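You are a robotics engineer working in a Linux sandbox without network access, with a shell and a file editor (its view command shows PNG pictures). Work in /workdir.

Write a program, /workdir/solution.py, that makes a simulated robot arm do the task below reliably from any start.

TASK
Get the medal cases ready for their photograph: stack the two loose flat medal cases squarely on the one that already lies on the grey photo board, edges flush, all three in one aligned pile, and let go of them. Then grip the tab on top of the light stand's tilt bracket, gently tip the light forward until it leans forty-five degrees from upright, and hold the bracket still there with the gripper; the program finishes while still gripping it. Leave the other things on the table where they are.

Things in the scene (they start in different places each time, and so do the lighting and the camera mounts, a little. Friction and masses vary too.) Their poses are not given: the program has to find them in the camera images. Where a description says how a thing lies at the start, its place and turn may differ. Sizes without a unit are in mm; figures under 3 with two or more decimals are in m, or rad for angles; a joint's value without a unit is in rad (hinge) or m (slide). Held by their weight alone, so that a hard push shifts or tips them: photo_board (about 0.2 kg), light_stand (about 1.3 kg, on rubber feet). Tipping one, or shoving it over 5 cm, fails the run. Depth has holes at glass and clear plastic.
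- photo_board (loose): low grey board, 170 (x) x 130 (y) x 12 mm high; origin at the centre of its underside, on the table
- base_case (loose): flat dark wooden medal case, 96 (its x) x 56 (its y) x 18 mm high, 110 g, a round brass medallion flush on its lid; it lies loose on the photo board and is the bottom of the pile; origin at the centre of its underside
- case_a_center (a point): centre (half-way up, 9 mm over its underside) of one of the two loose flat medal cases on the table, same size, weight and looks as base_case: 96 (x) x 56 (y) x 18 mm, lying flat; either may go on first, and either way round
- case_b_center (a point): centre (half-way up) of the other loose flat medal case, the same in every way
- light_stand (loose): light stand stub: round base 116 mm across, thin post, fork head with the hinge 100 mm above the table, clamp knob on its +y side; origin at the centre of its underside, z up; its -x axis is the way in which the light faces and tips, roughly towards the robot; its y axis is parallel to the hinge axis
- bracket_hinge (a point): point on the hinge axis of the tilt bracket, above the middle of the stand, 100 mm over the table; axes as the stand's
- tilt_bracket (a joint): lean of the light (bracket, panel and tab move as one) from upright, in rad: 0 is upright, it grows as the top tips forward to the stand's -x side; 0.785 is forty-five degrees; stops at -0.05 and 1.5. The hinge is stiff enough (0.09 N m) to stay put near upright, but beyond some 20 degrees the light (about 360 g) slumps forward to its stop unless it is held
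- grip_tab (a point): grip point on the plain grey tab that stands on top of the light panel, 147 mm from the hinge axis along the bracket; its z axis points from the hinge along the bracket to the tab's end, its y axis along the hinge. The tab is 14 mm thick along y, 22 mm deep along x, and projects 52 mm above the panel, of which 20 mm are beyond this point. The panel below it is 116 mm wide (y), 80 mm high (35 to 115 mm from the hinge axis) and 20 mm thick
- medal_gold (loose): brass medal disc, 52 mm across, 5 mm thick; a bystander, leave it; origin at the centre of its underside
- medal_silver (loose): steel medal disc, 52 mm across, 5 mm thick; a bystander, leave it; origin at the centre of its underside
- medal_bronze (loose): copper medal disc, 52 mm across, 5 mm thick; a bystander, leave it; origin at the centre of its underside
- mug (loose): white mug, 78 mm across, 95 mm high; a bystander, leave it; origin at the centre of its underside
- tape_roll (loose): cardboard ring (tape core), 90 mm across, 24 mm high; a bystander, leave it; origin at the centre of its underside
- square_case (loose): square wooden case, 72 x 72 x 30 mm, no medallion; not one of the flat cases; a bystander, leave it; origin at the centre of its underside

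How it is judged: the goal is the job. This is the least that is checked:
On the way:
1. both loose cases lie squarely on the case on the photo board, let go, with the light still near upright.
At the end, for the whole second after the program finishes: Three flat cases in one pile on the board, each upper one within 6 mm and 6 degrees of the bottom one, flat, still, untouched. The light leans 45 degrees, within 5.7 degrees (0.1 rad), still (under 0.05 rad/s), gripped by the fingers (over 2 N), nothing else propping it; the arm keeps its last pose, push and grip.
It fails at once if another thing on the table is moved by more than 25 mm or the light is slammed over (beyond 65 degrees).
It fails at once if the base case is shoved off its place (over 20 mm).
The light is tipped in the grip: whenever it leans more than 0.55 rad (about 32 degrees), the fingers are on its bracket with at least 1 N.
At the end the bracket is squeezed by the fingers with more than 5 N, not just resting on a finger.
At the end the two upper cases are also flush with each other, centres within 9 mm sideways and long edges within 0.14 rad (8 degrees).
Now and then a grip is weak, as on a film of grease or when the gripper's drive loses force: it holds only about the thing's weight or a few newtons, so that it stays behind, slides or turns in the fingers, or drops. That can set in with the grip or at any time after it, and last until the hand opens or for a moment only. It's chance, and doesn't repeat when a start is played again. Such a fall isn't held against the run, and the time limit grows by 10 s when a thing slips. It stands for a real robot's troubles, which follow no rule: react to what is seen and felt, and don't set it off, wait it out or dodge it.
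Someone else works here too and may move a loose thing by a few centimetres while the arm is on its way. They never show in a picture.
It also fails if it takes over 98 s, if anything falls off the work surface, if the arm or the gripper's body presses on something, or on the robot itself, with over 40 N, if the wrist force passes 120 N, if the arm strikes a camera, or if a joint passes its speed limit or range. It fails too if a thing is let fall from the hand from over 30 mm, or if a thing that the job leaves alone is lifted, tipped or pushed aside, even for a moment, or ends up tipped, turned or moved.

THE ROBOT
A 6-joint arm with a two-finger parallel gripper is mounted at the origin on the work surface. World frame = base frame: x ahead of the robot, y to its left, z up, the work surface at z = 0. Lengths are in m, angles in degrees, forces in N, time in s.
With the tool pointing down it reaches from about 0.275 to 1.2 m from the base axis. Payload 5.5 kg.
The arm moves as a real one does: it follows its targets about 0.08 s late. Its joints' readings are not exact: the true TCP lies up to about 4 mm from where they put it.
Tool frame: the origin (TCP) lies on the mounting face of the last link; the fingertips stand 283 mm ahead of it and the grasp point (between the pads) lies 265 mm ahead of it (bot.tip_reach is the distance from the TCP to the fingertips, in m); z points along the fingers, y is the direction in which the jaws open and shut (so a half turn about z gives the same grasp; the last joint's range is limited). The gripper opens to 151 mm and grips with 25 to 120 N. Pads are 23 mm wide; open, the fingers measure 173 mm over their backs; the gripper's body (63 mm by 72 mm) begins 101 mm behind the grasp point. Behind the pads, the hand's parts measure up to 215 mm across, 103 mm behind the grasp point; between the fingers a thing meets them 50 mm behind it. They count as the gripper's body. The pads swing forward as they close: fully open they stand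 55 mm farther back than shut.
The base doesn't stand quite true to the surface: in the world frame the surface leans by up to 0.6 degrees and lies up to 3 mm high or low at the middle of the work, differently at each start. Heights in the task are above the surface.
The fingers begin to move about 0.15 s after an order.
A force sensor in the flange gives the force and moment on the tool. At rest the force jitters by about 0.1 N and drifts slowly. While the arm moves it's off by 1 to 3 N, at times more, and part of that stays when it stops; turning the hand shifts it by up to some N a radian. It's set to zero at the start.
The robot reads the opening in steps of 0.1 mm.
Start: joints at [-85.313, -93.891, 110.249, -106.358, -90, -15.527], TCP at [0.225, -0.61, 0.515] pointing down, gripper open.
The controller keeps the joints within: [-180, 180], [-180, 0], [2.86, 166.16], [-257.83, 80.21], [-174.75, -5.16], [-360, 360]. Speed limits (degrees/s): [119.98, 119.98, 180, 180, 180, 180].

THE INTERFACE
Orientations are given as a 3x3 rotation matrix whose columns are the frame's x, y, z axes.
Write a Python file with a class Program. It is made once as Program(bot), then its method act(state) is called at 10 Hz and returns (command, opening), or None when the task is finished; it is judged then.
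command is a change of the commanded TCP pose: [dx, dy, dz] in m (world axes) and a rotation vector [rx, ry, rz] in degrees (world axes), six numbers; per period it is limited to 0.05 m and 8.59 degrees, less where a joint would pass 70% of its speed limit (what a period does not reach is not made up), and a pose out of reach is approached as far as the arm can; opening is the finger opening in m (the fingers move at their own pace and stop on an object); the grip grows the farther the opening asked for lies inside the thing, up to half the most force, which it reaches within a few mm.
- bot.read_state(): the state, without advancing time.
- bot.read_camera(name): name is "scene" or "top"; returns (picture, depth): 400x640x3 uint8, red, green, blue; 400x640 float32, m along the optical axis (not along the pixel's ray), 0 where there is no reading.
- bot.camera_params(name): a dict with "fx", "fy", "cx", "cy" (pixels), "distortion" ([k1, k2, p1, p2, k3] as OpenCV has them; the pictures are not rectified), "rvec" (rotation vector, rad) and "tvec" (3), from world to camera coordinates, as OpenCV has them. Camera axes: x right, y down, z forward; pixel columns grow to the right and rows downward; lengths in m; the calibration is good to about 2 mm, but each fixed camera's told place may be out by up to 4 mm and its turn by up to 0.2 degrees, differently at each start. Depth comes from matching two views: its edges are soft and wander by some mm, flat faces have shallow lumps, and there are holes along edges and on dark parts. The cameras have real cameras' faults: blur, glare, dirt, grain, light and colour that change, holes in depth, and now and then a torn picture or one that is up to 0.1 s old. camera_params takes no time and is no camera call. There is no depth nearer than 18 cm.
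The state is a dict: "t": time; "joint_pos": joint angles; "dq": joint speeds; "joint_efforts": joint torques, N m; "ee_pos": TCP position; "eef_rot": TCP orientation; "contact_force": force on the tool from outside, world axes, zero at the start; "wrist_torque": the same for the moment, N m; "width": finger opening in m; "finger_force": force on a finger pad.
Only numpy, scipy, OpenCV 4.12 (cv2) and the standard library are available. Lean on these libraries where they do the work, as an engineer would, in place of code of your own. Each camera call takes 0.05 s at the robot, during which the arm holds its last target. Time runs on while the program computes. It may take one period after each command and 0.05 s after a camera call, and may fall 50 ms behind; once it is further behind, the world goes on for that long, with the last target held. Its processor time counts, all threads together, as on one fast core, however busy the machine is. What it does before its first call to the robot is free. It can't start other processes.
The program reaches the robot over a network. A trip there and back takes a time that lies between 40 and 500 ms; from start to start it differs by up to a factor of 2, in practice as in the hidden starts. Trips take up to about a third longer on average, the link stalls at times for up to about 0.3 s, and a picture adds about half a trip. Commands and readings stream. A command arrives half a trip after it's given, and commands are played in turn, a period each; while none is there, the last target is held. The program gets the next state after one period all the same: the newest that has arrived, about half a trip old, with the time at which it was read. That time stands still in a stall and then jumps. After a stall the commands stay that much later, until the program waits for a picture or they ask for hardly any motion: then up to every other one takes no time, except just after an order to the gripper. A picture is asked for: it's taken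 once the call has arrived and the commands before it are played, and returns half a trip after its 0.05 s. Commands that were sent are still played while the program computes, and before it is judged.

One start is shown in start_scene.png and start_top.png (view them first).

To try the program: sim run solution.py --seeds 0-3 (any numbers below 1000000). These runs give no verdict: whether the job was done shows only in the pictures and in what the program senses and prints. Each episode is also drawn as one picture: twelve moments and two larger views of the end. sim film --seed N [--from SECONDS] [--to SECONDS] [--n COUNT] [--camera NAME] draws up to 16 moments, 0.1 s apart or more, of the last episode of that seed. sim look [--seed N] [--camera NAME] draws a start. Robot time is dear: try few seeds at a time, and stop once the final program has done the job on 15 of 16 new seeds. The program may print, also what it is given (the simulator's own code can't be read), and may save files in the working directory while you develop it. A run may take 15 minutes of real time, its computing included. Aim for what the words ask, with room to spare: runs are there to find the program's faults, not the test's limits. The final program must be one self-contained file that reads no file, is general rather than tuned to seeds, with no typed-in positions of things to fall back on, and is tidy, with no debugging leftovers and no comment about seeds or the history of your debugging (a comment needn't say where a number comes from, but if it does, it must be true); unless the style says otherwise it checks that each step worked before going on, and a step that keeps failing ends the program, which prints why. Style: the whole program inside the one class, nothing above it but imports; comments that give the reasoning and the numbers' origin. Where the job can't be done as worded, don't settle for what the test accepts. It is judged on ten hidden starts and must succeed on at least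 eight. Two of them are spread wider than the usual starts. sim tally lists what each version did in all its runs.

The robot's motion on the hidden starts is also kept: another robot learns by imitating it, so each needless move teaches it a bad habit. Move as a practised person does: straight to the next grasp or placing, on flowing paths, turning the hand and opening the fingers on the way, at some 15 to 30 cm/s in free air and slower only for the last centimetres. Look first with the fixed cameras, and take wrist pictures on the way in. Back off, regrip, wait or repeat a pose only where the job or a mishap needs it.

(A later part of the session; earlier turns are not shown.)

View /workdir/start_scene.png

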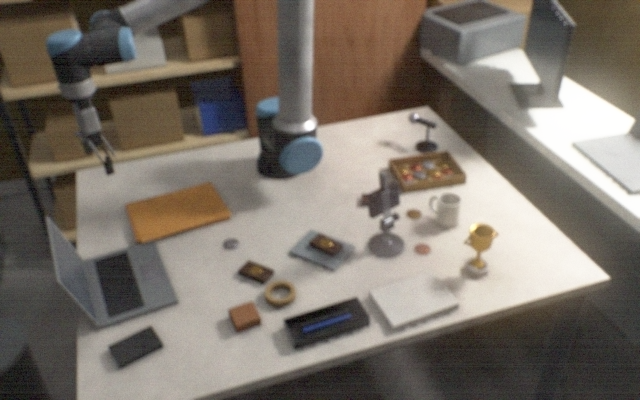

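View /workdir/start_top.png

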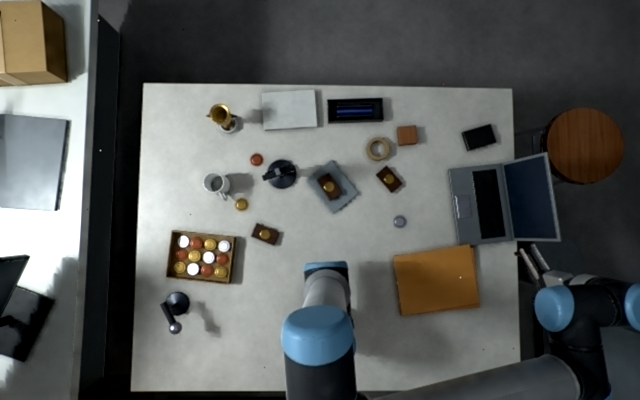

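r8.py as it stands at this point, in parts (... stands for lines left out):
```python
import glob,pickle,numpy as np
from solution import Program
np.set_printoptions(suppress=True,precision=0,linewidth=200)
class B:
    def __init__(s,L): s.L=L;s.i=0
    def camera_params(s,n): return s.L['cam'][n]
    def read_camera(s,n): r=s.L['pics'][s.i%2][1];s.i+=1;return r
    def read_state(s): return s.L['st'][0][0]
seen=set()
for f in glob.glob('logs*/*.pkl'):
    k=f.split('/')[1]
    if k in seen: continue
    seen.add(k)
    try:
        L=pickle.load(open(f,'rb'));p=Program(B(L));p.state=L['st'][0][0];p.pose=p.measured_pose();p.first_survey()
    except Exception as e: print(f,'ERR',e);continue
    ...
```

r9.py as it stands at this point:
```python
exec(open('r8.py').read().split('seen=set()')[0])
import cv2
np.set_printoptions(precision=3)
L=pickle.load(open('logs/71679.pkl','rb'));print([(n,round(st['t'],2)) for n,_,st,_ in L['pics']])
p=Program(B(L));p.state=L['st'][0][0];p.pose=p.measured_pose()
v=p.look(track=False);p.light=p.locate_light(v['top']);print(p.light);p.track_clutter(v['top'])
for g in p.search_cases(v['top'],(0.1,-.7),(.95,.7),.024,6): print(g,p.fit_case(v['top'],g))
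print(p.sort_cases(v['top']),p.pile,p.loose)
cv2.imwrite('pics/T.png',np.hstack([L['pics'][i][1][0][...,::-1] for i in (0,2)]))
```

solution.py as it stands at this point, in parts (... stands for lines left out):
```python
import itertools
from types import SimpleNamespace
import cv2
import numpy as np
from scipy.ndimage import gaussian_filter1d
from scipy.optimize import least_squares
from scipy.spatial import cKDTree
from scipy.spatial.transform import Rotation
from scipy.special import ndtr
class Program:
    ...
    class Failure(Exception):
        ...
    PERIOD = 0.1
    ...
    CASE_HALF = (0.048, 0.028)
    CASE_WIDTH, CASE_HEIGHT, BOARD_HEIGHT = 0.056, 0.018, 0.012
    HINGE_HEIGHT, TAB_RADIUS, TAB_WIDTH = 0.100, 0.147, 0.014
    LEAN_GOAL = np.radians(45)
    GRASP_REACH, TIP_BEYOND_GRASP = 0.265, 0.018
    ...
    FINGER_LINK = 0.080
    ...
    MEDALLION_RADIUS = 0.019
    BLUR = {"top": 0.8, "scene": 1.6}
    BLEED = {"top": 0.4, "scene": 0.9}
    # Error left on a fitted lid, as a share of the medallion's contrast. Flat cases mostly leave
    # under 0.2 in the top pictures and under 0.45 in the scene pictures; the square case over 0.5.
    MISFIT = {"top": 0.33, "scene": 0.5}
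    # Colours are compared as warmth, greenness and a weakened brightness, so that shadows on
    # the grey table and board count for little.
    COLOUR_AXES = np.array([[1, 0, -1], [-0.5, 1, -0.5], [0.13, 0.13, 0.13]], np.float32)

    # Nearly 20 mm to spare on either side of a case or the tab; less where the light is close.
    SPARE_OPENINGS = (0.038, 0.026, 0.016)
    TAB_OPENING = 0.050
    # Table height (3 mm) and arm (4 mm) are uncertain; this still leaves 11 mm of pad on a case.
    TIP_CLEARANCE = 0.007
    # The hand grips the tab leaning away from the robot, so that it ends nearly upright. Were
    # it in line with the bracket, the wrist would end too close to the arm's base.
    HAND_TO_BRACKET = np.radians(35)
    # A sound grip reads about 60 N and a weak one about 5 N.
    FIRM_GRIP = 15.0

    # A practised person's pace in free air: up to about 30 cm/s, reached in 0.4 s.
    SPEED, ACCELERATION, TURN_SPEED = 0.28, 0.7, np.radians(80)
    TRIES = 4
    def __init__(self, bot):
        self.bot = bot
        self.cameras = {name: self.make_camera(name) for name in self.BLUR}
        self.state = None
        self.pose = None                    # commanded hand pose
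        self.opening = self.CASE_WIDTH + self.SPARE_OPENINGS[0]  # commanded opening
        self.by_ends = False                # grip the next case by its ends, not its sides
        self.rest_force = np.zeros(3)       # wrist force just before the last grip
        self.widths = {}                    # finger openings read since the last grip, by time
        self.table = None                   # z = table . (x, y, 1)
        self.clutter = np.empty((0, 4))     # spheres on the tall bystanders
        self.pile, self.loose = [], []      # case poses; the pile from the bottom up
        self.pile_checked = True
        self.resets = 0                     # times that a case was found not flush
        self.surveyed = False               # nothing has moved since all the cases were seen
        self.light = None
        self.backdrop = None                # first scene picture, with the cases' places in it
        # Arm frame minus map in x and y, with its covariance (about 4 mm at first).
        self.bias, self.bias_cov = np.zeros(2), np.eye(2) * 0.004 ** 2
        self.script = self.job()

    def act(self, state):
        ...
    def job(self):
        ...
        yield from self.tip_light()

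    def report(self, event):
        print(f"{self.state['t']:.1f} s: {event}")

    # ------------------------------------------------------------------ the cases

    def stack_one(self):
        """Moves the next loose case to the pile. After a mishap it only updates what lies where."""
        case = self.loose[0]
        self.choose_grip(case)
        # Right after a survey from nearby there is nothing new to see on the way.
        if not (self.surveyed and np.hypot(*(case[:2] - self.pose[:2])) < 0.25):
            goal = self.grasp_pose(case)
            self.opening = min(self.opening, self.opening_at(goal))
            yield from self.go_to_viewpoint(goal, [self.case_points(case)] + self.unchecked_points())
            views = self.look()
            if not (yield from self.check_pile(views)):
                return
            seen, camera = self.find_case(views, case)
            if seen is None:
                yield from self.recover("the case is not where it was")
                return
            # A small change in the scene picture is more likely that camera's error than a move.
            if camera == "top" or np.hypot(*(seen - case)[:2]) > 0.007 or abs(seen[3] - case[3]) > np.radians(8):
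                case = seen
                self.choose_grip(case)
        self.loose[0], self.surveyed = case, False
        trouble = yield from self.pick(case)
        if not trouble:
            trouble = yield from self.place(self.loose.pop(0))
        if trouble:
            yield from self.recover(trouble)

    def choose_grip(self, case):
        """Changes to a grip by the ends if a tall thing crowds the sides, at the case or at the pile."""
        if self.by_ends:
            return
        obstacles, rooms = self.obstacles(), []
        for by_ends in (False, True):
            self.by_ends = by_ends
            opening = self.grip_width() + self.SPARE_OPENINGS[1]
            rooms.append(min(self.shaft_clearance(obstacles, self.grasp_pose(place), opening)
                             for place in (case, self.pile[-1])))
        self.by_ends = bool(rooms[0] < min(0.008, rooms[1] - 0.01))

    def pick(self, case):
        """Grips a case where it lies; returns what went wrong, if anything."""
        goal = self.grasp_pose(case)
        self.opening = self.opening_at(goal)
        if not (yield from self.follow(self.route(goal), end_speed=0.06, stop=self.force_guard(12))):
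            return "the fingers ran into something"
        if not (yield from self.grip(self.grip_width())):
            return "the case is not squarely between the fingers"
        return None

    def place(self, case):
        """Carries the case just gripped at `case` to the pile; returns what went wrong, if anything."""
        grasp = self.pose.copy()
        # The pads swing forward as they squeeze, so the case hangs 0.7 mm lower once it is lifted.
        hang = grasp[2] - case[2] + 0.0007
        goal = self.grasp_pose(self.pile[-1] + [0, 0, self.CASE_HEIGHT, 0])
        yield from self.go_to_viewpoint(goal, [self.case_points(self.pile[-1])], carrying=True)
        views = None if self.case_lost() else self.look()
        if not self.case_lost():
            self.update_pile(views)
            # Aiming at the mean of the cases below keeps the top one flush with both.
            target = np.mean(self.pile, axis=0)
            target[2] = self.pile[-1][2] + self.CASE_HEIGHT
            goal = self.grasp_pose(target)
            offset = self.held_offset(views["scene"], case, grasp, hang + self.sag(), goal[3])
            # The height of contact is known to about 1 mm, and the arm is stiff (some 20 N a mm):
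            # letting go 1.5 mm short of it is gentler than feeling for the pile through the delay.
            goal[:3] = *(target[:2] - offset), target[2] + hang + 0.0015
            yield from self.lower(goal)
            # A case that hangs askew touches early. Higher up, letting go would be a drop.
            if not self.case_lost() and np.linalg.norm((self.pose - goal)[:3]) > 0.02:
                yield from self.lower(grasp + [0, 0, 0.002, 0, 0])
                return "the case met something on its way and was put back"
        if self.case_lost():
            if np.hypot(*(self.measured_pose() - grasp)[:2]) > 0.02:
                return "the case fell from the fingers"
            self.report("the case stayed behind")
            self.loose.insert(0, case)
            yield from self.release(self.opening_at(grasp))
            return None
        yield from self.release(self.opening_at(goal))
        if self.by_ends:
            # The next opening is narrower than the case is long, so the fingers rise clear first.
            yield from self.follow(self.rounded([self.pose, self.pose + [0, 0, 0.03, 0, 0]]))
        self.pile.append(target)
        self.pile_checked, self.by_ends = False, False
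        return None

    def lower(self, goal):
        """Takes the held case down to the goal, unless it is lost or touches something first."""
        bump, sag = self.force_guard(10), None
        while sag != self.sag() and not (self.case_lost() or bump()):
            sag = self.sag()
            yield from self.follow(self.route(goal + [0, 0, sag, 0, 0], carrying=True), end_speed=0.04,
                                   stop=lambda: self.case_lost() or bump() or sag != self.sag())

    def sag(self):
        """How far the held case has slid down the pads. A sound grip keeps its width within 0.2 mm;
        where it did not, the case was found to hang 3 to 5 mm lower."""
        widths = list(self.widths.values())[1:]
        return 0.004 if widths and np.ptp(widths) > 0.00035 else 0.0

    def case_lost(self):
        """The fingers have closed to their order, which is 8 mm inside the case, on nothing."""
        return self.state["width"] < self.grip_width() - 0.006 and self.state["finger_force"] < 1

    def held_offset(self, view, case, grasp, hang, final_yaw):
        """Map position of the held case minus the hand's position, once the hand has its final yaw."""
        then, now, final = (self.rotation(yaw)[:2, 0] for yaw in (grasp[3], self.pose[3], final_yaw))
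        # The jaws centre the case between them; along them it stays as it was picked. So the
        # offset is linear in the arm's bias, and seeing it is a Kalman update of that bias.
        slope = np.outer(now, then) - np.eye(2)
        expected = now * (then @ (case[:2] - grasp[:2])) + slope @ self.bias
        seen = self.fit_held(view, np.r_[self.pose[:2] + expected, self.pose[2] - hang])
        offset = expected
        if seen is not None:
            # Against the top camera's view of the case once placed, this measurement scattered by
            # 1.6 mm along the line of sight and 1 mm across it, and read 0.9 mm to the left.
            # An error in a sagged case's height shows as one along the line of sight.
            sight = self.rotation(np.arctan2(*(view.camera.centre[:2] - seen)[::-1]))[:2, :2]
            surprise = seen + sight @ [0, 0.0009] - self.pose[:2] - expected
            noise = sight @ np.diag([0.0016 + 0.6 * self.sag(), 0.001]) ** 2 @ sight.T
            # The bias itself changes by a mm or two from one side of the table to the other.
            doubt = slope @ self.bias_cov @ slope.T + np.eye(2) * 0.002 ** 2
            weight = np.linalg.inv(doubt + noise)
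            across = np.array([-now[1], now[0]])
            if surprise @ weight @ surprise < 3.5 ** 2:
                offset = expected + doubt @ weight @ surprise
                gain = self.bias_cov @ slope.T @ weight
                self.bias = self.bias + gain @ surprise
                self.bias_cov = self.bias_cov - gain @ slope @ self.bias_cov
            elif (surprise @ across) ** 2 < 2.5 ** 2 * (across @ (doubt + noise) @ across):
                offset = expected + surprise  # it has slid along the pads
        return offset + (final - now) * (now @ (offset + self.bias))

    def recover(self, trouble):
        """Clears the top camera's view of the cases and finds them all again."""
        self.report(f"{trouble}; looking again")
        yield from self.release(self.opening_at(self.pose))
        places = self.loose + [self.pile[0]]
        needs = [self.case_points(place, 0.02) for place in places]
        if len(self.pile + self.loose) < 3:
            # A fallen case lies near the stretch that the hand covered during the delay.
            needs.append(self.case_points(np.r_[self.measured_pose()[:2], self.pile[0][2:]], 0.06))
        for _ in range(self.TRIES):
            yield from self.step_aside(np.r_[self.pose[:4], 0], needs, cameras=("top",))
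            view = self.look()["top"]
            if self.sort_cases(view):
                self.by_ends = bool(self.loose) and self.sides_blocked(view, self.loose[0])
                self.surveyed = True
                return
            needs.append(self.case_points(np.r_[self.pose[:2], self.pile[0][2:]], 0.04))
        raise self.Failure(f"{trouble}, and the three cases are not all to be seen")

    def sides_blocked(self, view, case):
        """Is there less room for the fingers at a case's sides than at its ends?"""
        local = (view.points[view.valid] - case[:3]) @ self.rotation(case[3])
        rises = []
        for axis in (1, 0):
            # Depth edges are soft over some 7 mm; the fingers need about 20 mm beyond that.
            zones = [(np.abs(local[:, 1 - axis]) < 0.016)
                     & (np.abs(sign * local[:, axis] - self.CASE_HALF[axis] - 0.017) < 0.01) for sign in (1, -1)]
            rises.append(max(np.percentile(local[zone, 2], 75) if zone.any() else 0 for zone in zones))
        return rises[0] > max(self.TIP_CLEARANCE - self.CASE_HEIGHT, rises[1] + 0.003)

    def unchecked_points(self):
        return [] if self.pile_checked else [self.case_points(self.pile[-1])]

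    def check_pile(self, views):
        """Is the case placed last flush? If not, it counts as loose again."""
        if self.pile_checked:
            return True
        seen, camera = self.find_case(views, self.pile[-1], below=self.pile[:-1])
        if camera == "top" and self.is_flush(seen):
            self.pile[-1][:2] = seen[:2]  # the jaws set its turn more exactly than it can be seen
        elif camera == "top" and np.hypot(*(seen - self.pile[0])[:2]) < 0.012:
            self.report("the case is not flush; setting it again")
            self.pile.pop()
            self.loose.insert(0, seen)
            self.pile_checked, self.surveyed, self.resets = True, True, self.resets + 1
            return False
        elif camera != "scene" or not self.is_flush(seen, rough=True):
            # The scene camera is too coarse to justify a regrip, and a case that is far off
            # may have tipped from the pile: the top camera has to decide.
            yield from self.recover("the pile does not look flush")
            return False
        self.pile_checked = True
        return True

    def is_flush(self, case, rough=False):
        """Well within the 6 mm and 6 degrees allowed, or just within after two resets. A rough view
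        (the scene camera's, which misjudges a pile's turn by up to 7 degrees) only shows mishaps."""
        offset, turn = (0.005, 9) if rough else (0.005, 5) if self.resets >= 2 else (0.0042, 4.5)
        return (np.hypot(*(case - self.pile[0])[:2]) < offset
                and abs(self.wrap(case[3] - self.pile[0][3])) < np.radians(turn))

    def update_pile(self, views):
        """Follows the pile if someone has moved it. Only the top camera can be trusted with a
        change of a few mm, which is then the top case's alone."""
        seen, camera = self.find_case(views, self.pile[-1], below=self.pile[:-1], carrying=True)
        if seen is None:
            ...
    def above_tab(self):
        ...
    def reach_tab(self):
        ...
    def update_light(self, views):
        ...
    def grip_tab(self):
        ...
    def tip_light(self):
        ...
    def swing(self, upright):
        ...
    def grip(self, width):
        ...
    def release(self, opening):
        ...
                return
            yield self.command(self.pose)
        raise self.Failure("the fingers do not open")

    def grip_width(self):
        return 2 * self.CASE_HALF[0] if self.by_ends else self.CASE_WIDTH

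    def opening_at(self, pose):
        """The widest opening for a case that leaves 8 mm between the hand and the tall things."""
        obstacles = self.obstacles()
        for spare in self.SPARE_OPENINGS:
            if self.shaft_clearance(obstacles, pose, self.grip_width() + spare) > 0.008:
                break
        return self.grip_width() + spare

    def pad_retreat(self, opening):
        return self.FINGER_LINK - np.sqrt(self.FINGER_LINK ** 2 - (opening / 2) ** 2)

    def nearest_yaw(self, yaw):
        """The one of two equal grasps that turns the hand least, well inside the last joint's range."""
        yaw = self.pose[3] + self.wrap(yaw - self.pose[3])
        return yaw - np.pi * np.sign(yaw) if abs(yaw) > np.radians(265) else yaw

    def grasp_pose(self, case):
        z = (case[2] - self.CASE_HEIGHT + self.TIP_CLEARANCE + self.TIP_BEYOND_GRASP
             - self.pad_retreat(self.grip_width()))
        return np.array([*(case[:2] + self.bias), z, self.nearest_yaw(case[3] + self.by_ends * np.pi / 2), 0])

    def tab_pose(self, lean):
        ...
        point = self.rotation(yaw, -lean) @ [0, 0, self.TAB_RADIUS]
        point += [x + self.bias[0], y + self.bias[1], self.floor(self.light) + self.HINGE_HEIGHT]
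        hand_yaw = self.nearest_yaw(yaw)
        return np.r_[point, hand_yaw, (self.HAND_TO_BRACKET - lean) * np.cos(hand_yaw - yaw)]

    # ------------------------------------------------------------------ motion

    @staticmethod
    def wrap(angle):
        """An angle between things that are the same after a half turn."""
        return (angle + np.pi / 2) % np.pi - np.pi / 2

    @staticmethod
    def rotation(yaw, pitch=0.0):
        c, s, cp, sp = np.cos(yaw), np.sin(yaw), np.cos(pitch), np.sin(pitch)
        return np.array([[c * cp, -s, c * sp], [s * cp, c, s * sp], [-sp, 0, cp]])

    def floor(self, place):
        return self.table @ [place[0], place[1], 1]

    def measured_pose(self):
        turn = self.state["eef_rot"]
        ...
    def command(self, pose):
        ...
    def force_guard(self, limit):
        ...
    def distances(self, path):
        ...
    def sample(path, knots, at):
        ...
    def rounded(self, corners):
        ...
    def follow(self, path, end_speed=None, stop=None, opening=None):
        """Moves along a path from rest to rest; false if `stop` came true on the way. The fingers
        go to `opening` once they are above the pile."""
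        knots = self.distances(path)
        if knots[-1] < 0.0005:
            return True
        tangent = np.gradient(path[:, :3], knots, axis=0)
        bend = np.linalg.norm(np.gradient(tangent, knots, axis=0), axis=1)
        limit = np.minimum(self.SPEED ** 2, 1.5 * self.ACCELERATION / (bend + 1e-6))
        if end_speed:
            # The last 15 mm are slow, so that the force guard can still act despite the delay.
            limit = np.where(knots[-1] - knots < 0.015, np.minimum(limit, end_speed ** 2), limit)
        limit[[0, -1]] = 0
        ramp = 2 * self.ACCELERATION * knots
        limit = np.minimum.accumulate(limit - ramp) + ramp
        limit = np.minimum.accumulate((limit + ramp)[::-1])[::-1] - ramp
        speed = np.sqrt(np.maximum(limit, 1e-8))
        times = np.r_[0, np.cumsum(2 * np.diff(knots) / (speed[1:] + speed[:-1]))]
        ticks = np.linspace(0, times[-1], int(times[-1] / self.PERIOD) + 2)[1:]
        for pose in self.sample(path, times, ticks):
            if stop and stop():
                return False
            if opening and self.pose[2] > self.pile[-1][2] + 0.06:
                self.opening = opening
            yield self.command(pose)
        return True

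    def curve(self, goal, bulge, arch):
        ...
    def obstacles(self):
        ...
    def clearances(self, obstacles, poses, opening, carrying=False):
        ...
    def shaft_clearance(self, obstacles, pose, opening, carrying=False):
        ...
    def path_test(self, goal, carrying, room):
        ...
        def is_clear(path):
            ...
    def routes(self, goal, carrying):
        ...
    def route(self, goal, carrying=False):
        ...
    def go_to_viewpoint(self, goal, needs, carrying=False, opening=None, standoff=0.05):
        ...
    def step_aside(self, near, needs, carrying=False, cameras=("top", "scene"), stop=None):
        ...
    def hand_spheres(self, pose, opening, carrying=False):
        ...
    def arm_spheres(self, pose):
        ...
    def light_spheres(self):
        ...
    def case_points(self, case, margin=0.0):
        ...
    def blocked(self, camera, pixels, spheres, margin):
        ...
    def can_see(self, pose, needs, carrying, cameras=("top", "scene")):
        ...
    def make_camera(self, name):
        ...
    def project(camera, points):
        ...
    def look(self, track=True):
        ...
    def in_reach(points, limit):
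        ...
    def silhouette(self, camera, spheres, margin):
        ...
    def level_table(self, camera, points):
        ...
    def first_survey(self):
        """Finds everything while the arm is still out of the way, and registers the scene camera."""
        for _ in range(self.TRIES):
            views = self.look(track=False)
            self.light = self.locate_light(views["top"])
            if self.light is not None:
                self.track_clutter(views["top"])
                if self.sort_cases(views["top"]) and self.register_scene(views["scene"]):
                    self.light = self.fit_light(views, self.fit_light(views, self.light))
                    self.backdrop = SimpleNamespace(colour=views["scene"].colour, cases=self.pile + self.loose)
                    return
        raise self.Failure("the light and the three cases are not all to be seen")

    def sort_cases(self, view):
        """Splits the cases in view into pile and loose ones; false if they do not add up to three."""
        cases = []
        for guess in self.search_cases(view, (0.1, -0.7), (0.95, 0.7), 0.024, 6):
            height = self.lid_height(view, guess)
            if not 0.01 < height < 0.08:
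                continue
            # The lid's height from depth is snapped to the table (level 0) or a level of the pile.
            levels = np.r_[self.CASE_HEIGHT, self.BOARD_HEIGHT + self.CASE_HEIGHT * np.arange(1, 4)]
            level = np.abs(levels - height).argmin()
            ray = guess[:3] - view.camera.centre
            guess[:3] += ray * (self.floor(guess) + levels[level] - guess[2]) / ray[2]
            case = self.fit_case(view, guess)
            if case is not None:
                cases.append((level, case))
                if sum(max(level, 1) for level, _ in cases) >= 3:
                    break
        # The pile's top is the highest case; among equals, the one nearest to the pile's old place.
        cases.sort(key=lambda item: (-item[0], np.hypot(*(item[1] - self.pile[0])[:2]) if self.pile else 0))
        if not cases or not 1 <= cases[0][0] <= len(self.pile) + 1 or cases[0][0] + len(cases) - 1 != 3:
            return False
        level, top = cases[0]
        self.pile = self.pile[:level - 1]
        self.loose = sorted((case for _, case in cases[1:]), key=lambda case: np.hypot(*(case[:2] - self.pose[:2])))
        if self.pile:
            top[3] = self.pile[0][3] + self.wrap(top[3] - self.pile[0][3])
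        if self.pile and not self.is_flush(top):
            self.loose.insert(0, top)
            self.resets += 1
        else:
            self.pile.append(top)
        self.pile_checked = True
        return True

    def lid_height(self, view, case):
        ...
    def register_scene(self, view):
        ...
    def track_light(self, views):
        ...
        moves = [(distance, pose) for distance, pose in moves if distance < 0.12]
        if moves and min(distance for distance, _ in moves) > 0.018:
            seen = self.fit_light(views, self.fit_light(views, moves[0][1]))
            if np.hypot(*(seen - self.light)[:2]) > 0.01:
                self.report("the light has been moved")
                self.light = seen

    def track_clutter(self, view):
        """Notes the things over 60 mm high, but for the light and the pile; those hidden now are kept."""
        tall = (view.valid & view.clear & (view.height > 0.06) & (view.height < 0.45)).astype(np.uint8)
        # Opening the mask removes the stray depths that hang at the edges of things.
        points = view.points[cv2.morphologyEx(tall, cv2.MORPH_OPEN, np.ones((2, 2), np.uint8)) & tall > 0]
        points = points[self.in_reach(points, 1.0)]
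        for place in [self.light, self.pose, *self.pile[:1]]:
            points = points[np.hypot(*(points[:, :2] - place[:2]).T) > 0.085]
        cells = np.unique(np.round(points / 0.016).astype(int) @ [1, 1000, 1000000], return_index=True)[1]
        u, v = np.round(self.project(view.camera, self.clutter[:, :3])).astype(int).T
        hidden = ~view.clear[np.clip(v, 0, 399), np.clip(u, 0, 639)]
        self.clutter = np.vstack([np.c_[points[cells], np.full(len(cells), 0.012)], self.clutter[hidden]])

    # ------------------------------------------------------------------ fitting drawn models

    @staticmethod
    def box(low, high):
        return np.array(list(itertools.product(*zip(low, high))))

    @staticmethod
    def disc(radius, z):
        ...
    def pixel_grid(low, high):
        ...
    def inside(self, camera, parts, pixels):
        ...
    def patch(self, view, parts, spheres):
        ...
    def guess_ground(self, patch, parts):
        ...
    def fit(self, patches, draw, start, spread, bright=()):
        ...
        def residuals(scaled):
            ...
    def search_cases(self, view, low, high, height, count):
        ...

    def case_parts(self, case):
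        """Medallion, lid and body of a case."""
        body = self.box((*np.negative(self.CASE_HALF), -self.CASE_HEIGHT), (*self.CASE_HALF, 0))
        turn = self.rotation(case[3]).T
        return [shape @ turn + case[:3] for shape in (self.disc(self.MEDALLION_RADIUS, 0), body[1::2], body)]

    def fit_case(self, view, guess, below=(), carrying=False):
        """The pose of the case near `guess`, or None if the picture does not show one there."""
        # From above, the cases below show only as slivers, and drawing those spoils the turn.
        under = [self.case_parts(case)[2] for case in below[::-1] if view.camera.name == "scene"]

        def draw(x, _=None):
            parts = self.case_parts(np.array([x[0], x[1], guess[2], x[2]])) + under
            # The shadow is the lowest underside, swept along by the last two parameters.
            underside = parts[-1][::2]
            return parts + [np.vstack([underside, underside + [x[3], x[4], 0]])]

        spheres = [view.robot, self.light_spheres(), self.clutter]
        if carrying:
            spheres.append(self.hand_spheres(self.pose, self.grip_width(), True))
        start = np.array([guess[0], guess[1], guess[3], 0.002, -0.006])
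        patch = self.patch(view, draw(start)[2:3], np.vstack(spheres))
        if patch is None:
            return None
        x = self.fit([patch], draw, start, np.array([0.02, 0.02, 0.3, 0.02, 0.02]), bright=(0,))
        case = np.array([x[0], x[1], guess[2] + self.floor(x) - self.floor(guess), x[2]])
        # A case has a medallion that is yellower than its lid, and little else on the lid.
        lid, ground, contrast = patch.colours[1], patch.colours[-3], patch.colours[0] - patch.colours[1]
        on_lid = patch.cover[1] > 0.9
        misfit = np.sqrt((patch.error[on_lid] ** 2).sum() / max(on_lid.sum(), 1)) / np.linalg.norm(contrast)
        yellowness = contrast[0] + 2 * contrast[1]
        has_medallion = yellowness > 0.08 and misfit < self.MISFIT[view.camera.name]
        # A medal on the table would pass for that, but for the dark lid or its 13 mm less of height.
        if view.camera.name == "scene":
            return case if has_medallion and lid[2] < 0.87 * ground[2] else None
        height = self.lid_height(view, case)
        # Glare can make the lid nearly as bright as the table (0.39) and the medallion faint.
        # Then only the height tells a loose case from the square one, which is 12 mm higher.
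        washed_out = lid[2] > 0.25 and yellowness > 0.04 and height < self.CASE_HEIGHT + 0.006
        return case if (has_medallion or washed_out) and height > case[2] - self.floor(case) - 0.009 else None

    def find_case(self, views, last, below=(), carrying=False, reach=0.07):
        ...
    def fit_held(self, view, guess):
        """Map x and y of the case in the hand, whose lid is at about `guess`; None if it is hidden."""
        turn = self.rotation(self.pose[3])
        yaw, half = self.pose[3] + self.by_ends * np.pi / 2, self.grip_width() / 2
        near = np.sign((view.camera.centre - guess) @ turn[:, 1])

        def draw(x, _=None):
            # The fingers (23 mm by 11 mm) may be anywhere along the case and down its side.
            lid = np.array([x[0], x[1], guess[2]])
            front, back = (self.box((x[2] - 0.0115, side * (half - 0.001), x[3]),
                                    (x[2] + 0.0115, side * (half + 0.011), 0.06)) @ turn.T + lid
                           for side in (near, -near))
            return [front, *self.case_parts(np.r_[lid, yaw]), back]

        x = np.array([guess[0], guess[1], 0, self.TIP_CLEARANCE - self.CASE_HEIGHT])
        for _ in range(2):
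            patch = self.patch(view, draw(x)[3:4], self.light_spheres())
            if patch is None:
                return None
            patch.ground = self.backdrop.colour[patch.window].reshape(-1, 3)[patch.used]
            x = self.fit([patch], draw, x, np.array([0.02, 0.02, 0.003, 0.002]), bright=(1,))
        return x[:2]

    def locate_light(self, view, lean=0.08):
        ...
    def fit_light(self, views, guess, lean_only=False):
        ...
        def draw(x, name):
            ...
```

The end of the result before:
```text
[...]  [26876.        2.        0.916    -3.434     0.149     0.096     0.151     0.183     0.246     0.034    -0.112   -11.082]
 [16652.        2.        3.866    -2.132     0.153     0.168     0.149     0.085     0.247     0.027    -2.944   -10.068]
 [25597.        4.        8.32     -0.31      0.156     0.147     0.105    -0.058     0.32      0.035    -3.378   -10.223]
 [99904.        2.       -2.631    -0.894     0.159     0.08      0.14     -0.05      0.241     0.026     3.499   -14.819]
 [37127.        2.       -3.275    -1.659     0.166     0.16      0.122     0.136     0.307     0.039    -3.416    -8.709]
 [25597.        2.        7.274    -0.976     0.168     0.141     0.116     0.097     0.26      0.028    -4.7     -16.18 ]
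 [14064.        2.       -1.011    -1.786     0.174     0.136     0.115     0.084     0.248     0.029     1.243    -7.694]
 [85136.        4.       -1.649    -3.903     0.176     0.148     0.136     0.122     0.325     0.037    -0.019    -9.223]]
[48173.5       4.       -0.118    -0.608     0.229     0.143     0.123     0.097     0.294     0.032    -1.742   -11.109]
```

```bash
cd /workdir && cat > e4.py <<'E'
exec(open('ed.py').read())
R('''        self.pile, self.loose = [], []      # case poses; the pile from the bottom up
        self.pile_checked = True
''','''        self.low_things = np.empty((0, 3))  # points on what the fingertips could land on
        self.pile, self.loose = [], []      # case poses; the pile from the bottom up
        self.let_go = None                  # hand pose at the last placing, until that is checked
''')
B('''    def stack_one(self):''','''    def lower(self''','''    def stack_one(self):
        """Moves the next loose case to the pile. After a mishap it only updates what lies where."""
        case = self.loose[0]
        self.choose_grip(case)
        # Right after a survey from nearby there is nothing new to see on the way.
        if not (self.surveyed and (self.on_pile(case) or np.hypot(*(case[:2] - self.pose[:2])) < 0.25)):
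            goal = self.grasp_pose(case)
            self.opening = min(self.opening, self.opening_at(goal))
            yield from self.go_to_viewpoint(goal, [self.case_points(case)] + self.unchecked_points())
            views = self.look()
            if not (yield from self.check_pile(views)):
                return
            seen, camera = self.find_case(views, case)
            if seen is None:
                yield from self.recover("the case is not where it was")
                return
            # A small change in the scene picture is more likely that camera's error than a move.
            if camera == "top" or np.hypot(*(seen - case)[:2]) > 0.007 or abs(seen[3] - case[3]) > np.radians(8):
                case = seen
                self.choose_grip(case)
        self.loose[0], self.surveyed = case, False
        trouble = yield from self.pick(case)
        if not trouble:
            trouble = yield from self.place(self.loose.pop(0))
        if trouble:
            yield from self.recover(trouble)

    def on_pile(self, case):
        return np.hypot(*(case - self.pile[-1])[:2]) < 0.015

    def choose_grip(self, case):
        """By the sides, unless something crowds those, at the case or at the pile, more than the ends."""
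        # The case is no obstacle to its own grip; its edges in depth are soft over up to 9 mm.
        local = (self.low_things - case[:3]) @ self.rotation(case[3])
        self.low_things = self.low_things[(np.abs(local[:, :2]) > np.add(self.CASE_HALF, 0.009)).any(1)]
        rooms = []
        for by_ends in (False, True):
            self.by_ends = by_ends
            opening = self.grip_width() + self.SPARE_OPENINGS[1]
            places = case, self.pile[-1] + [0, 0, self.CASE_HEIGHT, 0]
            rooms.append(min(self.room(self.grasp_pose(place), opening) for place in places))
        self.by_ends = bool(rooms[0] < min(self.ROOM, rooms[1] - 0.003))

    def pick(self, case):
        """Grips a case where it lies; returns what went wrong, if anything."""
        goal = self.grasp_pose(case)
        self.opening = self.opening_at(goal)
        # Where a finger may touch something, it creeps: at 8 mm/s the guard, some 0.4 s late,
        # stops the stiff arm (20 N a mm) well short of the wrist's limit.
        end_speed = 0.06 if self.room(goal, self.opening) > 0 else 0.008
        if not (yield from self.follow(self.route(goal), end_speed=end_speed, stop=self.force_guard(12))):
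            return "the fingers ran into something"
        if not (yield from self.grip(self.grip_width())):
            return "the case is not squarely between the fingers"
        return None

    def place(self, case):
        """Carries the case just gripped at `case` to the pile; returns what went wrong, if anything."""
        grasp, view = self.pose.copy(), None
        # The pads swing forward as they squeeze, so the case hangs 0.7 mm lower once it is lifted.
        hang = grasp[2] - case[2] + 0.0007
        if self.on_pile(case):
            # The top camera has just measured this case and the bias, so a nudge needs no look.
            yield from self.rise(0.01)
        else:
            goal = self.grasp_pose(self.pile[-1] + [0, 0, self.CASE_HEIGHT, 0])
            yield from self.go_to_viewpoint(goal, [self.case_points(self.pile[-1])], carrying=True)
            if not self.case_lost():
                views = self.look()
                self.update_pile(views)
                view = views["scene"]
        if not self.case_lost():
            # Aiming at the mean of the cases below keeps the top one flush with both.
            target = np.mean(self.pile, axis=0)
            target[2] = self.pile[-1][2] + self.CASE_HEIGHT
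            goal = self.grasp_pose(target)
            offset = self.held_offset(view, case, grasp, hang + self.sag(), goal[3])
            # The height of contact is known to about 1 mm, and the arm is stiff (some 20 N a mm):
            # letting go 1.5 mm short of it is gentler than feeling for the pile through the delay.
            goal[:3] = *(target[:2] - offset), target[2] + hang + 0.0015
            yield from self.lower(goal)
            # A case that hangs askew touches early. Higher up, letting go would be a drop.
            if not self.case_lost() and np.linalg.norm((self.pose - goal)[:3]) > 0.02:
                yield from self.lower(grasp + [0, 0, 0.002, 0, 0])
                return "the case met something on its way and was put back"
        if self.case_lost():
            if np.hypot(*(self.measured_pose() - grasp)[:2]) > 0.02:
                return "the case fell from the fingers"
            self.report("the case stayed behind")
            self.loose.insert(0, case)
            yield from self.release(self.opening_at(grasp))
            return None
        self.let_go = self.pose.copy()
        yield from self.release(self.opening_at(goal))
        if self.by_ends:
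            # The next opening is narrower than the case is long, so the fingers rise clear first.
            yield from self.rise(0.03)
        self.pile.append(target)
        return None

    def rise(self, height):
        yield from self.follow(self.rounded([self.pose, self.pose + [0, 0, height, 0, 0]]))

''')
R('''        seen = self.fit_held(view, np.r_''','''        seen = None if view is None else self.fit_held(view, np.r_''')
R('''            view = self.look()["top"]
            if self.sort_cases(view):
                self.by_ends = bool(self.loose) and self.sides_blocked(view, self.loose[0])
                self.surveyed = True''','''            view = self.look()["top"]
            if self.sort_cases(view):
                self.track_low_things(view)
                self.surveyed = True''')
B('''    def sides_blocked''','''        elif camera != "scene" or not''','''    def unchecked_points(self):
        return [] if self.let_go is None else [self.case_points(self.pile[-1])]

    def check_pile(self, views):
        """Is the case placed last flush? If not, it counts as loose again."""
        if self.let_go is None:
            return True
        seen, camera = self.find_case(views, self.pile[-1], below=self.pile[:-1])
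        if camera == "top":
            self.learn_from_placing(seen)
        if camera == "top" and self.is_flush(seen):
            self.pile[-1][:2] = seen[:2]  # the jaws set its turn more exactly than it can be seen
        elif camera == "top" and self.on_pile(seen):
            self.report("the case is not flush; setting it again")
            self.pile.pop()
            self.loose.insert(0, seen)
            self.surveyed, self.resets = True, self.resets + 1
            return False
''')
R('''            return False
        self.pile_checked = True
        return True

    def is_flush''','''            return False
        self.let_go = None
        return True

    def learn_from_placing(self, case):
        """The jaws held the case centred as they let it go, so where the top camera sees it shows
        the bias across them, to about 1 mm. A change of over 12 mm is a mishap instead."""
        if self.let_go is not None:
            across = self.rotation(self.let_go[3])[:2, 1]
            change = across @ (self.let_go[:2] - case[:2] - self.bias)
            if abs(change) < 0.012:
                along = np.eye(2) - np.outer(across, across)
                self.bias = self.bias + change * across
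                self.bias_cov = along @ self.bias_cov @ along + np.outer(across, across) * 0.001 ** 2
        self.let_go = None

    def is_flush''')
R('''        level, top = cases[0]
''','''        level, top = cases[0]
        if level == len(self.pile):
            self.learn_from_placing(top)
''')
R('''            self.pile.append(top)
        self.pile_checked = True
''','''            self.pile.append(top)
        self.let_go = None
''')
B('''    def opening_at''','''    def pad_retreat''','''    def opening_at(self, pose):
        """The widest opening for a case that leaves the hand room."""
        for spare in self.SPARE_OPENINGS:
            if self.room(pose, self.grip_width() + spare) > self.ROOM:
                break
        return self.grip_width() + spare

    def room(self, pose, opening):
        """The clearance of a grasp: of the hand from the tall things on its way down, and of the
        strip that the fingertips (23 mm by 11 mm) sweep as they close from the low things."""
        local = (self.low_things + [*self.bias, 0] - pose[:3]) @ self.rotation(pose[3])
        tips = self.pad_retreat(self.grip_width()) - self.TIP_BEYOND_GRASP
        gaps = (np.abs(local[local[:, 2] > tips - 0.002, :2]) - (0.0115, opening / 2 + 0.011)).max(1)
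        # Edges in depth wander by some mm; 6 mm is about what the hand's spheres add to the hand.
        return min(gaps.min(initial=1.0) - 0.006, self.shaft_clearance(self.obstacles(), pose, opening))

''')
R('''    TAB_OPENING = 0.050
''','''    TAB_OPENING = 0.050
    # Clearance wanted around a grasp: until the arm is registered it may be off by this much.
    ROOM = 0.008
''')
R("less where the light is close.","less where something is close.")
R("            # The last 15 mm are slow, so that the force guard can still act despite the delay.\n","            # The last 15 mm, where the hand comes close to things, are slow.\n")
R('''                    self.light = self.fit_light(views, self.fit_light(views, self.light))
                    self.backdrop''','''                    self.track_low_things(views["top"])
                    self.light = self.fit_light(views, self.fit_light(views, self.light))
                    self.backdrop''')
B('''    def track_clutter''','''    # ------------------------------------------------------------------ fitting''','''    def points_between(self, view, low, high):
        """Depth points within reach that lie between two heights over the table and are not the robot's."""
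        mask = (view.valid & view.clear & (view.height > low) & (view.height < high)).astype(np.uint8)
        # Opening the mask removes the stray depths that hang at the edges of things.
        points = view.points[cv2.morphologyEx(mask, cv2.MORPH_OPEN, np.ones((2, 2), np.uint8)) & mask > 0]
        return points[self.in_reach(points, 1.0)]

    def still_hidden(self, view, known):
        """Those of the known points or spheres that the robot hides in this view."""
        u, v = np.round(self.project(view.camera, known[:, :3])).astype(int).T
        return known[~view.clear[np.clip(v, 0, 399), np.clip(u, 0, 639)]]

    def track_clutter(self, view):
        """Notes the things over 60 mm high, but for the light and the pile."""
        points = self.points_between(view, 0.06, 0.45)
        for place in [self.light, self.pose, *self.pile[:1]]:
            points = points[np.hypot(*(points[:, :2] - place[:2]).T) > 0.085]
        cells = np.unique(np.round(points / 0.016).astype(int) @ [1, 1000, 1000000], return_index=True)[1]
        self.clutter = np.vstack([np.c_[points[cells], np.full(len(cells), 0.012)],
                                  self.still_hidden(view, self.clutter)])

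    def track_low_things(self, view):
        """Notes what is higher than the medals, which the fingertips pass over, up to the full pile."""
        self.low_things = np.vstack([self.points_between(view, 0.008, 0.07), self.still_hidden(view, self.low_things)])

''')
R('''whose lid is at about `guess`; None if it is hidden."""''','''whose lid is at about `guess`; None if it is not plain to see."""''')
R('''        return x[:2]

''','''        # Dirt on the lens can smear the case, and then the fit goes astray by many mm. In clean
        # pictures the medallion stood out by 0.09 or more, in smeared ones by 0.02 or less.
        return x[:2] if self.yellowness(patch.colours[1] - patch.colours[2]) > 0.06 else None

''')
R("        yellowness = contrast[0] + 2 * contrast[1]\n","        yellowness = self.yellowness(contrast)\n")
R('''    def fit_case(self''','''    @staticmethod
    def yellowness(colour):
        return colour[0] + 2 * colour[1]

    def fit_case(self''')
assert 'pile_checked' not in s
W()
E
python e4.py; cat > r16.py <<'E'
exec(open('r8.py').read().split('seen=set()')[0])
import time
seen=set()
for f in glob.glob('logs*/*.pkl'):
    k=f.split('/')[1]
    if k in seen: continue
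    seen.add(k)
    L=pickle.load(open(f,'rb'));p=Program(B(L));p.state=L['st'][0][0];p.pose=p.measured_pose();p.first_survey();o=[]
    for c in p.loose:
        t=time.process_time();p.choose_grip(c);g=p.grasp_pose(c);op=p.opening_at(g);t=time.process_time()-t
        o.append('%s op%.0f room %.0f tall %.0f (%.0fms)'%('ENDS'*p.by_ends,op*1e3,p.room(g,op)*1e3,p.shaft_clearance(p.obstacles(),g,op)*1e3,t*1e3))
    print(k,len(p.low_things),*o,sep=' | ')
E
python r16.py
```

```text
24264.pkl | 15279 |  op94 room 53 tall 267 (33ms) |  op94 room 46 tall 87 (32ms)
48913.pkl | 14172 |  op94 room 16 tall 245 (30ms) |  op72 room -16 tall 129 (33ms)
34385.pkl | 15066 |  op82 room 12 tall 216 (32ms) |  op94 room 53 tall 53 (18ms)
34166.pkl | 14145 |  op94 room 82 tall 310 (18ms) |  op94 room 51 tall 61 (18ms)
93325.pkl | 13271 |  op94 room 65 tall 122 (30ms) |  op94 room 33 tall 81 (30ms)
79897.pkl | 14532 |  op94 room 36 tall 250 (29ms) |  op94 room 35 tall 56 (30ms)
25064.pkl | 14511 |  op94 room 53 tall 269 (18ms) |  op94 room 74 tall 74 (18ms)
11211.pkl | 14164 |  op94 room 34 tall 228 (33ms) |  op94 room 39 tall 134 (32ms)
11323.pkl | 14560 |  op94 room 16 tall 139 (18ms) |  op94 room 70 tall 103 (31ms)
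16652.pkl | 14722 |  op72 room -16 tall 330 (46ms) |  op94 room 63 tall 94 (30ms)
92314.pkl | 14625 |  op94 room 43 tall 291 (31ms) |  op94 room 90 tall 90 (30ms)
25597.pkl | 13568 |  op94 room 39 tall 259 (18ms) |  op94 room 74 tall 82 (18ms)
74078.pkl | 14661 |  op94 room 41 tall 212 (31ms) |  op94 room 50 tall 90 (31ms)
85136.pkl | 14640 |  op94 room 73 tall 252 (30ms) |  op94 room 47 tall 47 (17ms)
37127.pkl | 14616 |  op94 room 19 tall 255 (30ms) |  op94 room 86 tall 115 (30ms)
18698.pkl | 14780 |  op94 room 29 tall 343 (30ms) |  op94 room 143 tall 143 (30ms)
14064.pkl | 14294 | ENDS op134 room 20 tall 378 (18ms) | ENDS op134 room 25 tall 25 (18ms)
60652.pkl | 13998 |  op72 room 8 tall 288 (59ms) |  op94 room 51 tall 51 (31ms)
99904.pkl | 15094 | ENDS op134 room 53 tall 269 (19ms) | ENDS op134 room 46 tall 91 (33ms)
71679.pkl | 15125 |  op94 room 50 tall 291 (32ms) |  op94 room 12 tall 59 (24ms)
85682.pkl | 14448 |  op94 room 11 tall 267 (32ms) |  op94 room 24 tall 38 (31ms)
80946.pkl | 15080 |  op94 room 76 tall 277 (31ms) |  op94 room 16 tall 16 (30ms)
15005.pkl | 14293 |  op94 room 54 tall 288 (31ms) |  op94 room 62 tall 62 (30ms)
7797.pkl | 13484 |  op94 room 32 tall 321 (30ms) |  op72 room 2 tall 12 (33ms)
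14484.pkl | 13566 |  op94 room 14 tall 157 (33ms) |  op82 room 12 tall 12 (32ms)
26876.pkl | 14895 |  op94 room 27 tall 306 (31ms) |  op94 room 49 tall 56 (19ms)
25170.pkl | 14660 |  op94 room 29 tall 290 (28ms) |  op72 room 1 tall 81 (45ms)
55620.pkl | 13747 |  op94 room 21 tall 216 (30ms) |  op94 room 57 tall 88 (31ms)
71686.pkl | 13567 |  op94 room 10 tall 300 (32ms) |  op94 room 159 tall 159 (19ms)
89585.pkl | 14354 |  op94 room 70 tall 340 (18ms) |  op72 room -1 tall -1 (32ms)
96929.pkl | 14082 |  op94 room 38 tall 208 (30ms) |  op94 room 50 tall 80 (31ms)
40727.pkl | 14487 |  op94 room 25 tall 233 (30ms) |  op94 room 19 tall 133 (30ms)
43690.pkl | 13902 |  op94 room 58 tall 225 (30ms) |  op94 room 58 tall 71 (30ms)
99615.pkl | 14884 |  op94 room 53 tall 175 (32ms) |  op82 room 11 tall 113 (33ms)
89066.pkl | 13629 |  op94 room 54 tall 275 (32ms) |  op94 room 43 tall 43 (30ms)
74167.pkl | 14618 |  op94 room 93 tall 375 (31ms) |  op94 room 45 tall 88 (18ms)
902.pkl | 14222 |  op94 room 48 tall 354 (18ms) |  op94 room 58 tall 145 (18ms)
88128.pkl | 14396 |  op94 room 21 tall 294 (31ms) |  op72 room 8 tall 8 (33ms)
```

```bash
cd /workdir && cat > r17.py <<'E'
exec(open('r8.py').read().split('seen=set()')[0])
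import cv2,sys;T=[]
for k in sys.argv[1:]:
    L=pickle.load(open(glob.glob('logs*/%s.pkl'%k)[0],'rb'));p=Program(B(L));p.state=L['st'][0][0];p.pose=p.measured_pose();p.first_survey()
    v=p.look(track=False)['top'];im=L['pics'][0][1][0][...,::-1].copy()
    h=cv2.applyColorMap(np.clip((v.height+.008)/.04*255,0,255).astype('u1'),cv2.COLORMAP_TURBO);h[~v.valid]=0
    u=np.round(p.project(v.camera,p.low_things)).astype(int);m=np.zeros((400,640),bool);m[u[:,1].clip(0,399),u[:,0].clip(0,639)]=1
    im[m]=im[m]*.5+[0,0,120]
    T.append(cv2.resize(np.hstack([im[130:280,210:500],h[130:280,210:500]]),None,fx=2.6,fy=2.6,interpolation=0))
cv2.imwrite('pics/T.png',np.vstack(T))
E
python r17.py 48913 16652 25170 89585
```

View /workdir/pics/T.png

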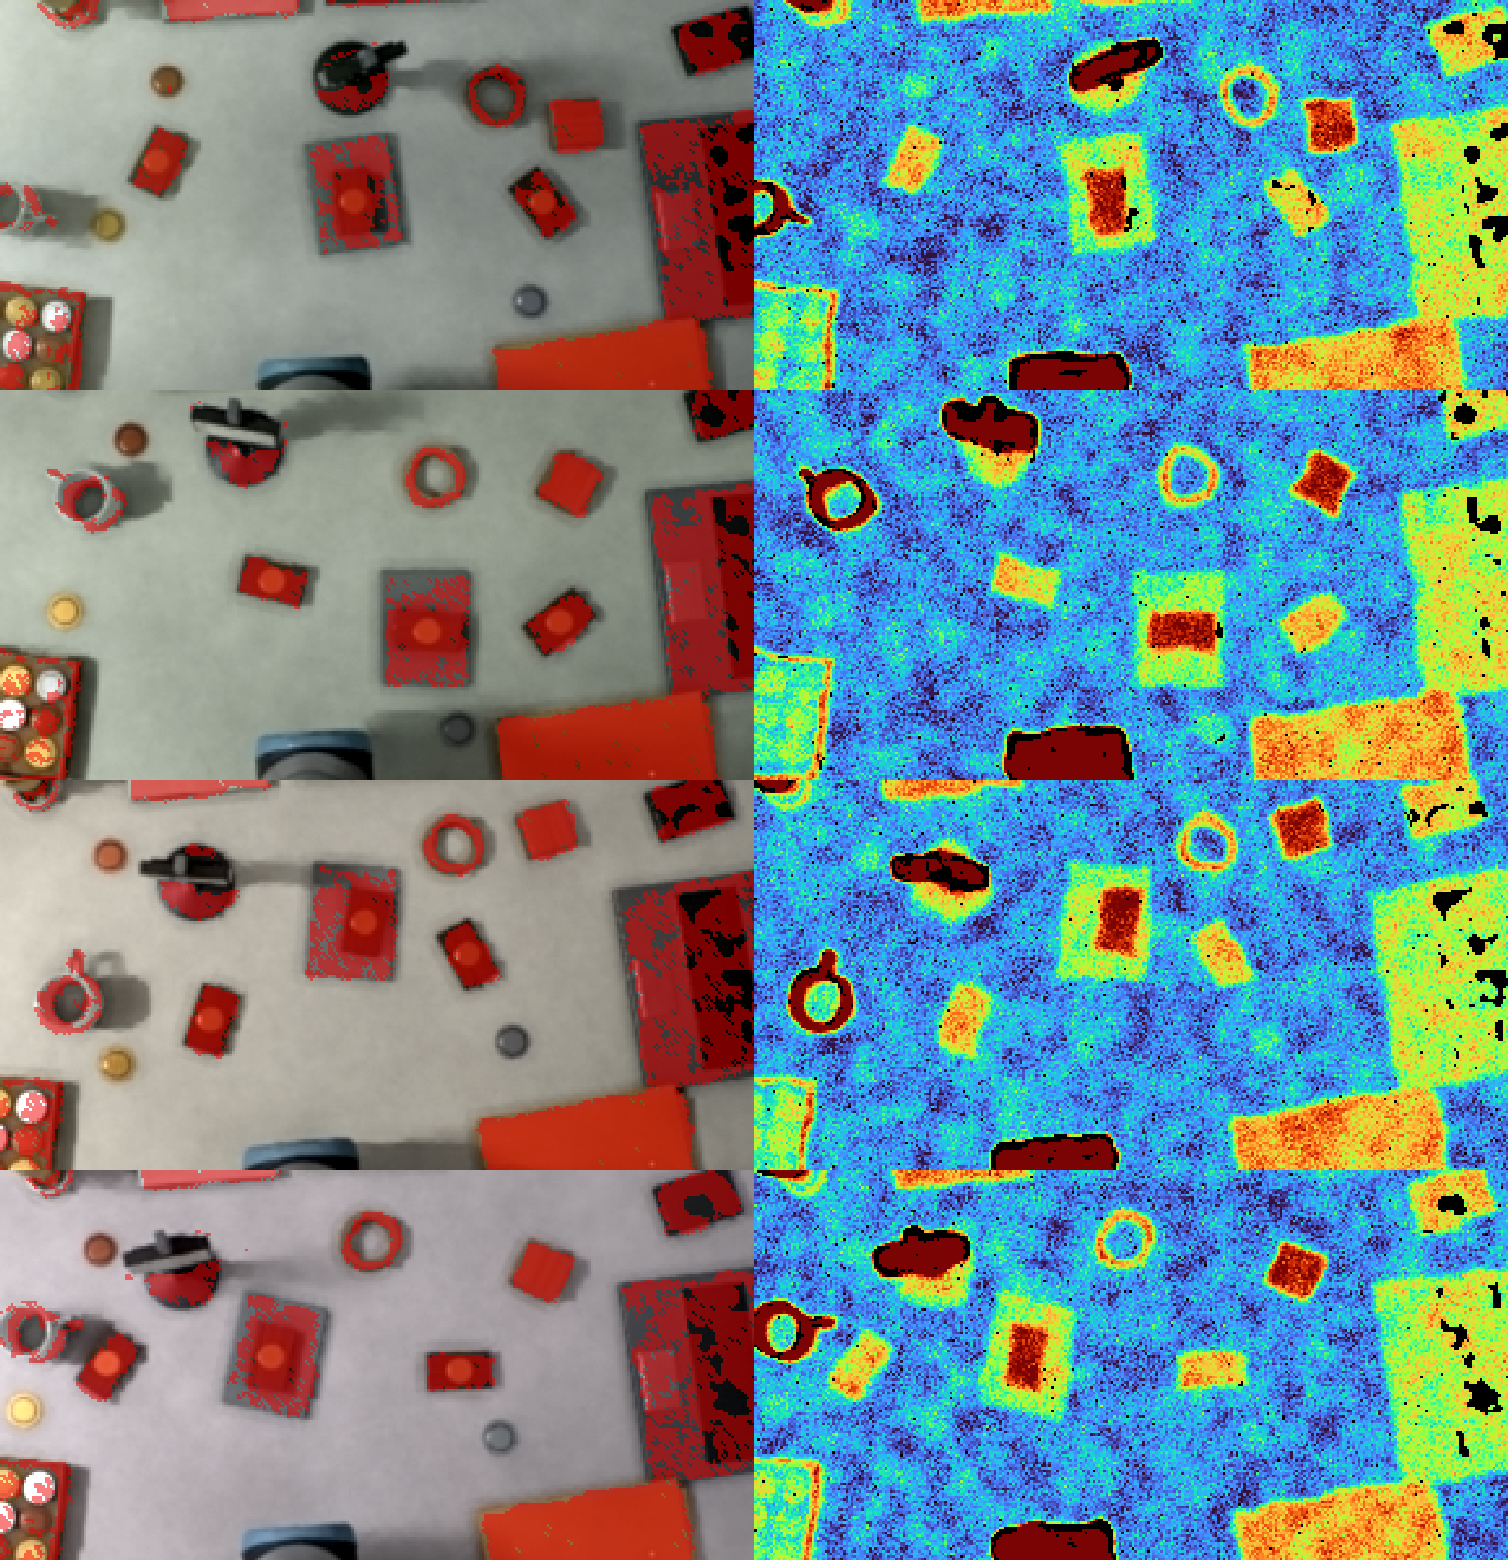

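```bash
cd /workdir && python - <<'E'
exec(open('ed.py').read())
R('''        # The case is no obstacle to its own grip; its edges in depth are soft over up to 9 mm.
        local = (self.low_things - case[:3]) @ self.rotation(case[3])
        self.low_things = self.low_things[(np.abs(local[:, :2]) > np.add(self.CASE_HALF, 0.009)).any(1)]
''','')
R('''        case = self.loose[0]
        self.choose_grip(case)
''','''        case = self.loose[0]
        # The case is no obstacle to its own grip; its outline in depth strays by 10 mm and more.
        local = (self.low_things - case[:3]) @ self.rotation(case[3])
        self.low_things = self.low_things[(np.abs(local[:, :2]) > np.add(self.CASE_HALF, 0.015)).any(1)]
        self.choose_grip(case)
''')
R('''        local = (self.low_things + [*self.bias, 0] - pose[:3]) @ self.rotation(pose[3])
''','''        local = self.low_things + [*self.bias, 0] - pose[:3]
        local = local[np.abs(local[:, 0]) < 0.15] @ self.rotation(pose[3])
''')
W()
E
sed -i 's/        t=time.process_time();p.choose/        l=(p.low_things-c[:3])@p.rotation(c[3]);p.low_things=p.low_things[(abs(l[:,:2])>np.add(p.CASE_HALF,.015)).any(1)]\n&/' r16.py; python r16.py
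```

```text
24264.pkl | 15279 |  op94 room 53 tall 267 (32ms) |  op94 room 46 tall 87 (19ms)
48913.pkl | 14170 |  op94 room 16 tall 245 (17ms) |  op94 room 88 tall 124 (17ms)
34385.pkl | 15066 |  op82 room 12 tall 216 (33ms) |  op94 room 53 tall 53 (31ms)
34166.pkl | 14145 |  op94 room 82 tall 310 (17ms) |  op94 room 51 tall 61 (17ms)
93325.pkl | 13271 |  op94 room 65 tall 122 (17ms) |  op94 room 33 tall 81 (16ms)
79897.pkl | 14532 |  op94 room 36 tall 250 (18ms) |  op94 room 35 tall 56 (16ms)
25064.pkl | 14511 |  op94 room 53 tall 269 (17ms) |  op94 room 74 tall 74 (16ms)
11211.pkl | 14164 |  op94 room 34 tall 228 (17ms) |  op94 room 39 tall 134 (18ms)
11323.pkl | 14560 |  op94 room 16 tall 139 (17ms) |  op94 room 70 tall 103 (17ms)
16652.pkl | 14719 |  op94 room 54 tall 324 (17ms) |  op94 room 63 tall 94 (29ms)
92314.pkl | 14625 |  op94 room 43 tall 291 (17ms) |  op94 room 90 tall 90 (19ms)
25597.pkl | 13568 |  op94 room 39 tall 259 (17ms) |  op94 room 74 tall 82 (16ms)
74078.pkl | 14661 |  op94 room 41 tall 212 (17ms) |  op94 room 50 tall 90 (16ms)
85136.pkl | 14640 |  op94 room 73 tall 252 (29ms) |  op94 room 47 tall 47 (14ms)
37127.pkl | 14616 |  op94 room 19 tall 255 (17ms) |  op94 room 99 tall 115 (16ms)
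18698.pkl | 14780 |  op94 room 29 tall 343 (16ms) |  op94 room 143 tall 143 (17ms)
14064.pkl | 14292 | ENDS op134 room 43 tall 378 (17ms) | ENDS op134 room 25 tall 25 (16ms)
60652.pkl | 13997 |  op94 room 22 tall 277 (17ms) |  op94 room 51 tall 51 (15ms)
99904.pkl | 15094 | ENDS op134 room 53 tall 269 (31ms) | ENDS op134 room 46 tall 91 (30ms)
71679.pkl | 15125 |  op94 room 50 tall 291 (17ms) |  op94 room 12 tall 59 (25ms)
85682.pkl | 14448 |  op94 room 11 tall 267 (17ms) |  op94 room 24 tall 38 (16ms)
80946.pkl | 15080 |  op94 room 76 tall 277 (17ms) |  op94 room 16 tall 16 (29ms)
15005.pkl | 14293 |  op94 room 54 tall 288 (17ms) |  op94 room 62 tall 62 (19ms)
7797.pkl | 13483 |  op94 room 32 tall 321 (18ms) |  op94 room 10 tall 10 (18ms)
14484.pkl | 13566 |  op94 room 14 tall 157 (31ms) |  op82 room 12 tall 12 (19ms)
26876.pkl | 14895 |  op94 room 27 tall 306 (17ms) |  op94 room 49 tall 56 (17ms)
25170.pkl | 14659 |  op94 room 29 tall 290 (17ms) |  op94 room 71 tall 71 (30ms)
55620.pkl | 13747 |  op94 room 21 tall 216 (20ms) |  op94 room 57 tall 88 (18ms)
71686.pkl | 13567 |  op94 room 10 tall 300 (30ms) |  op94 room 159 tall 159 (16ms)
89585.pkl | 14354 |  op94 room 70 tall 340 (18ms) |  op72 room -1 tall -1 (19ms)
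96929.pkl | 14082 |  op94 room 38 tall 208 (17ms) |  op94 room 50 tall 80 (16ms)
40727.pkl | 14486 |  op94 room 25 tall 233 (17ms) |  op94 room 80 tall 133 (17ms)
43690.pkl | 13902 |  op94 room 58 tall 225 (29ms) |  op94 room 58 tall 71 (16ms)
99615.pkl | 14884 |  op94 room 53 tall 175 (27ms) |  op82 room 11 tall 113 (18ms)
89066.pkl | 13629 |  op94 room 54 tall 275 (17ms) |  op94 room 43 tall 43 (16ms)
74167.pkl | 14618 |  op94 room 93 tall 375 (17ms) |  op94 room 45 tall 88 (16ms)
902.pkl | 14222 |  op94 room 48 tall 354 (29ms) |  op94 room 58 tall 145 (29ms)
88128.pkl | 14396 |  op94 room 21 tall 294 (17ms) |  op72 room 8 tall 8 (31ms)
```

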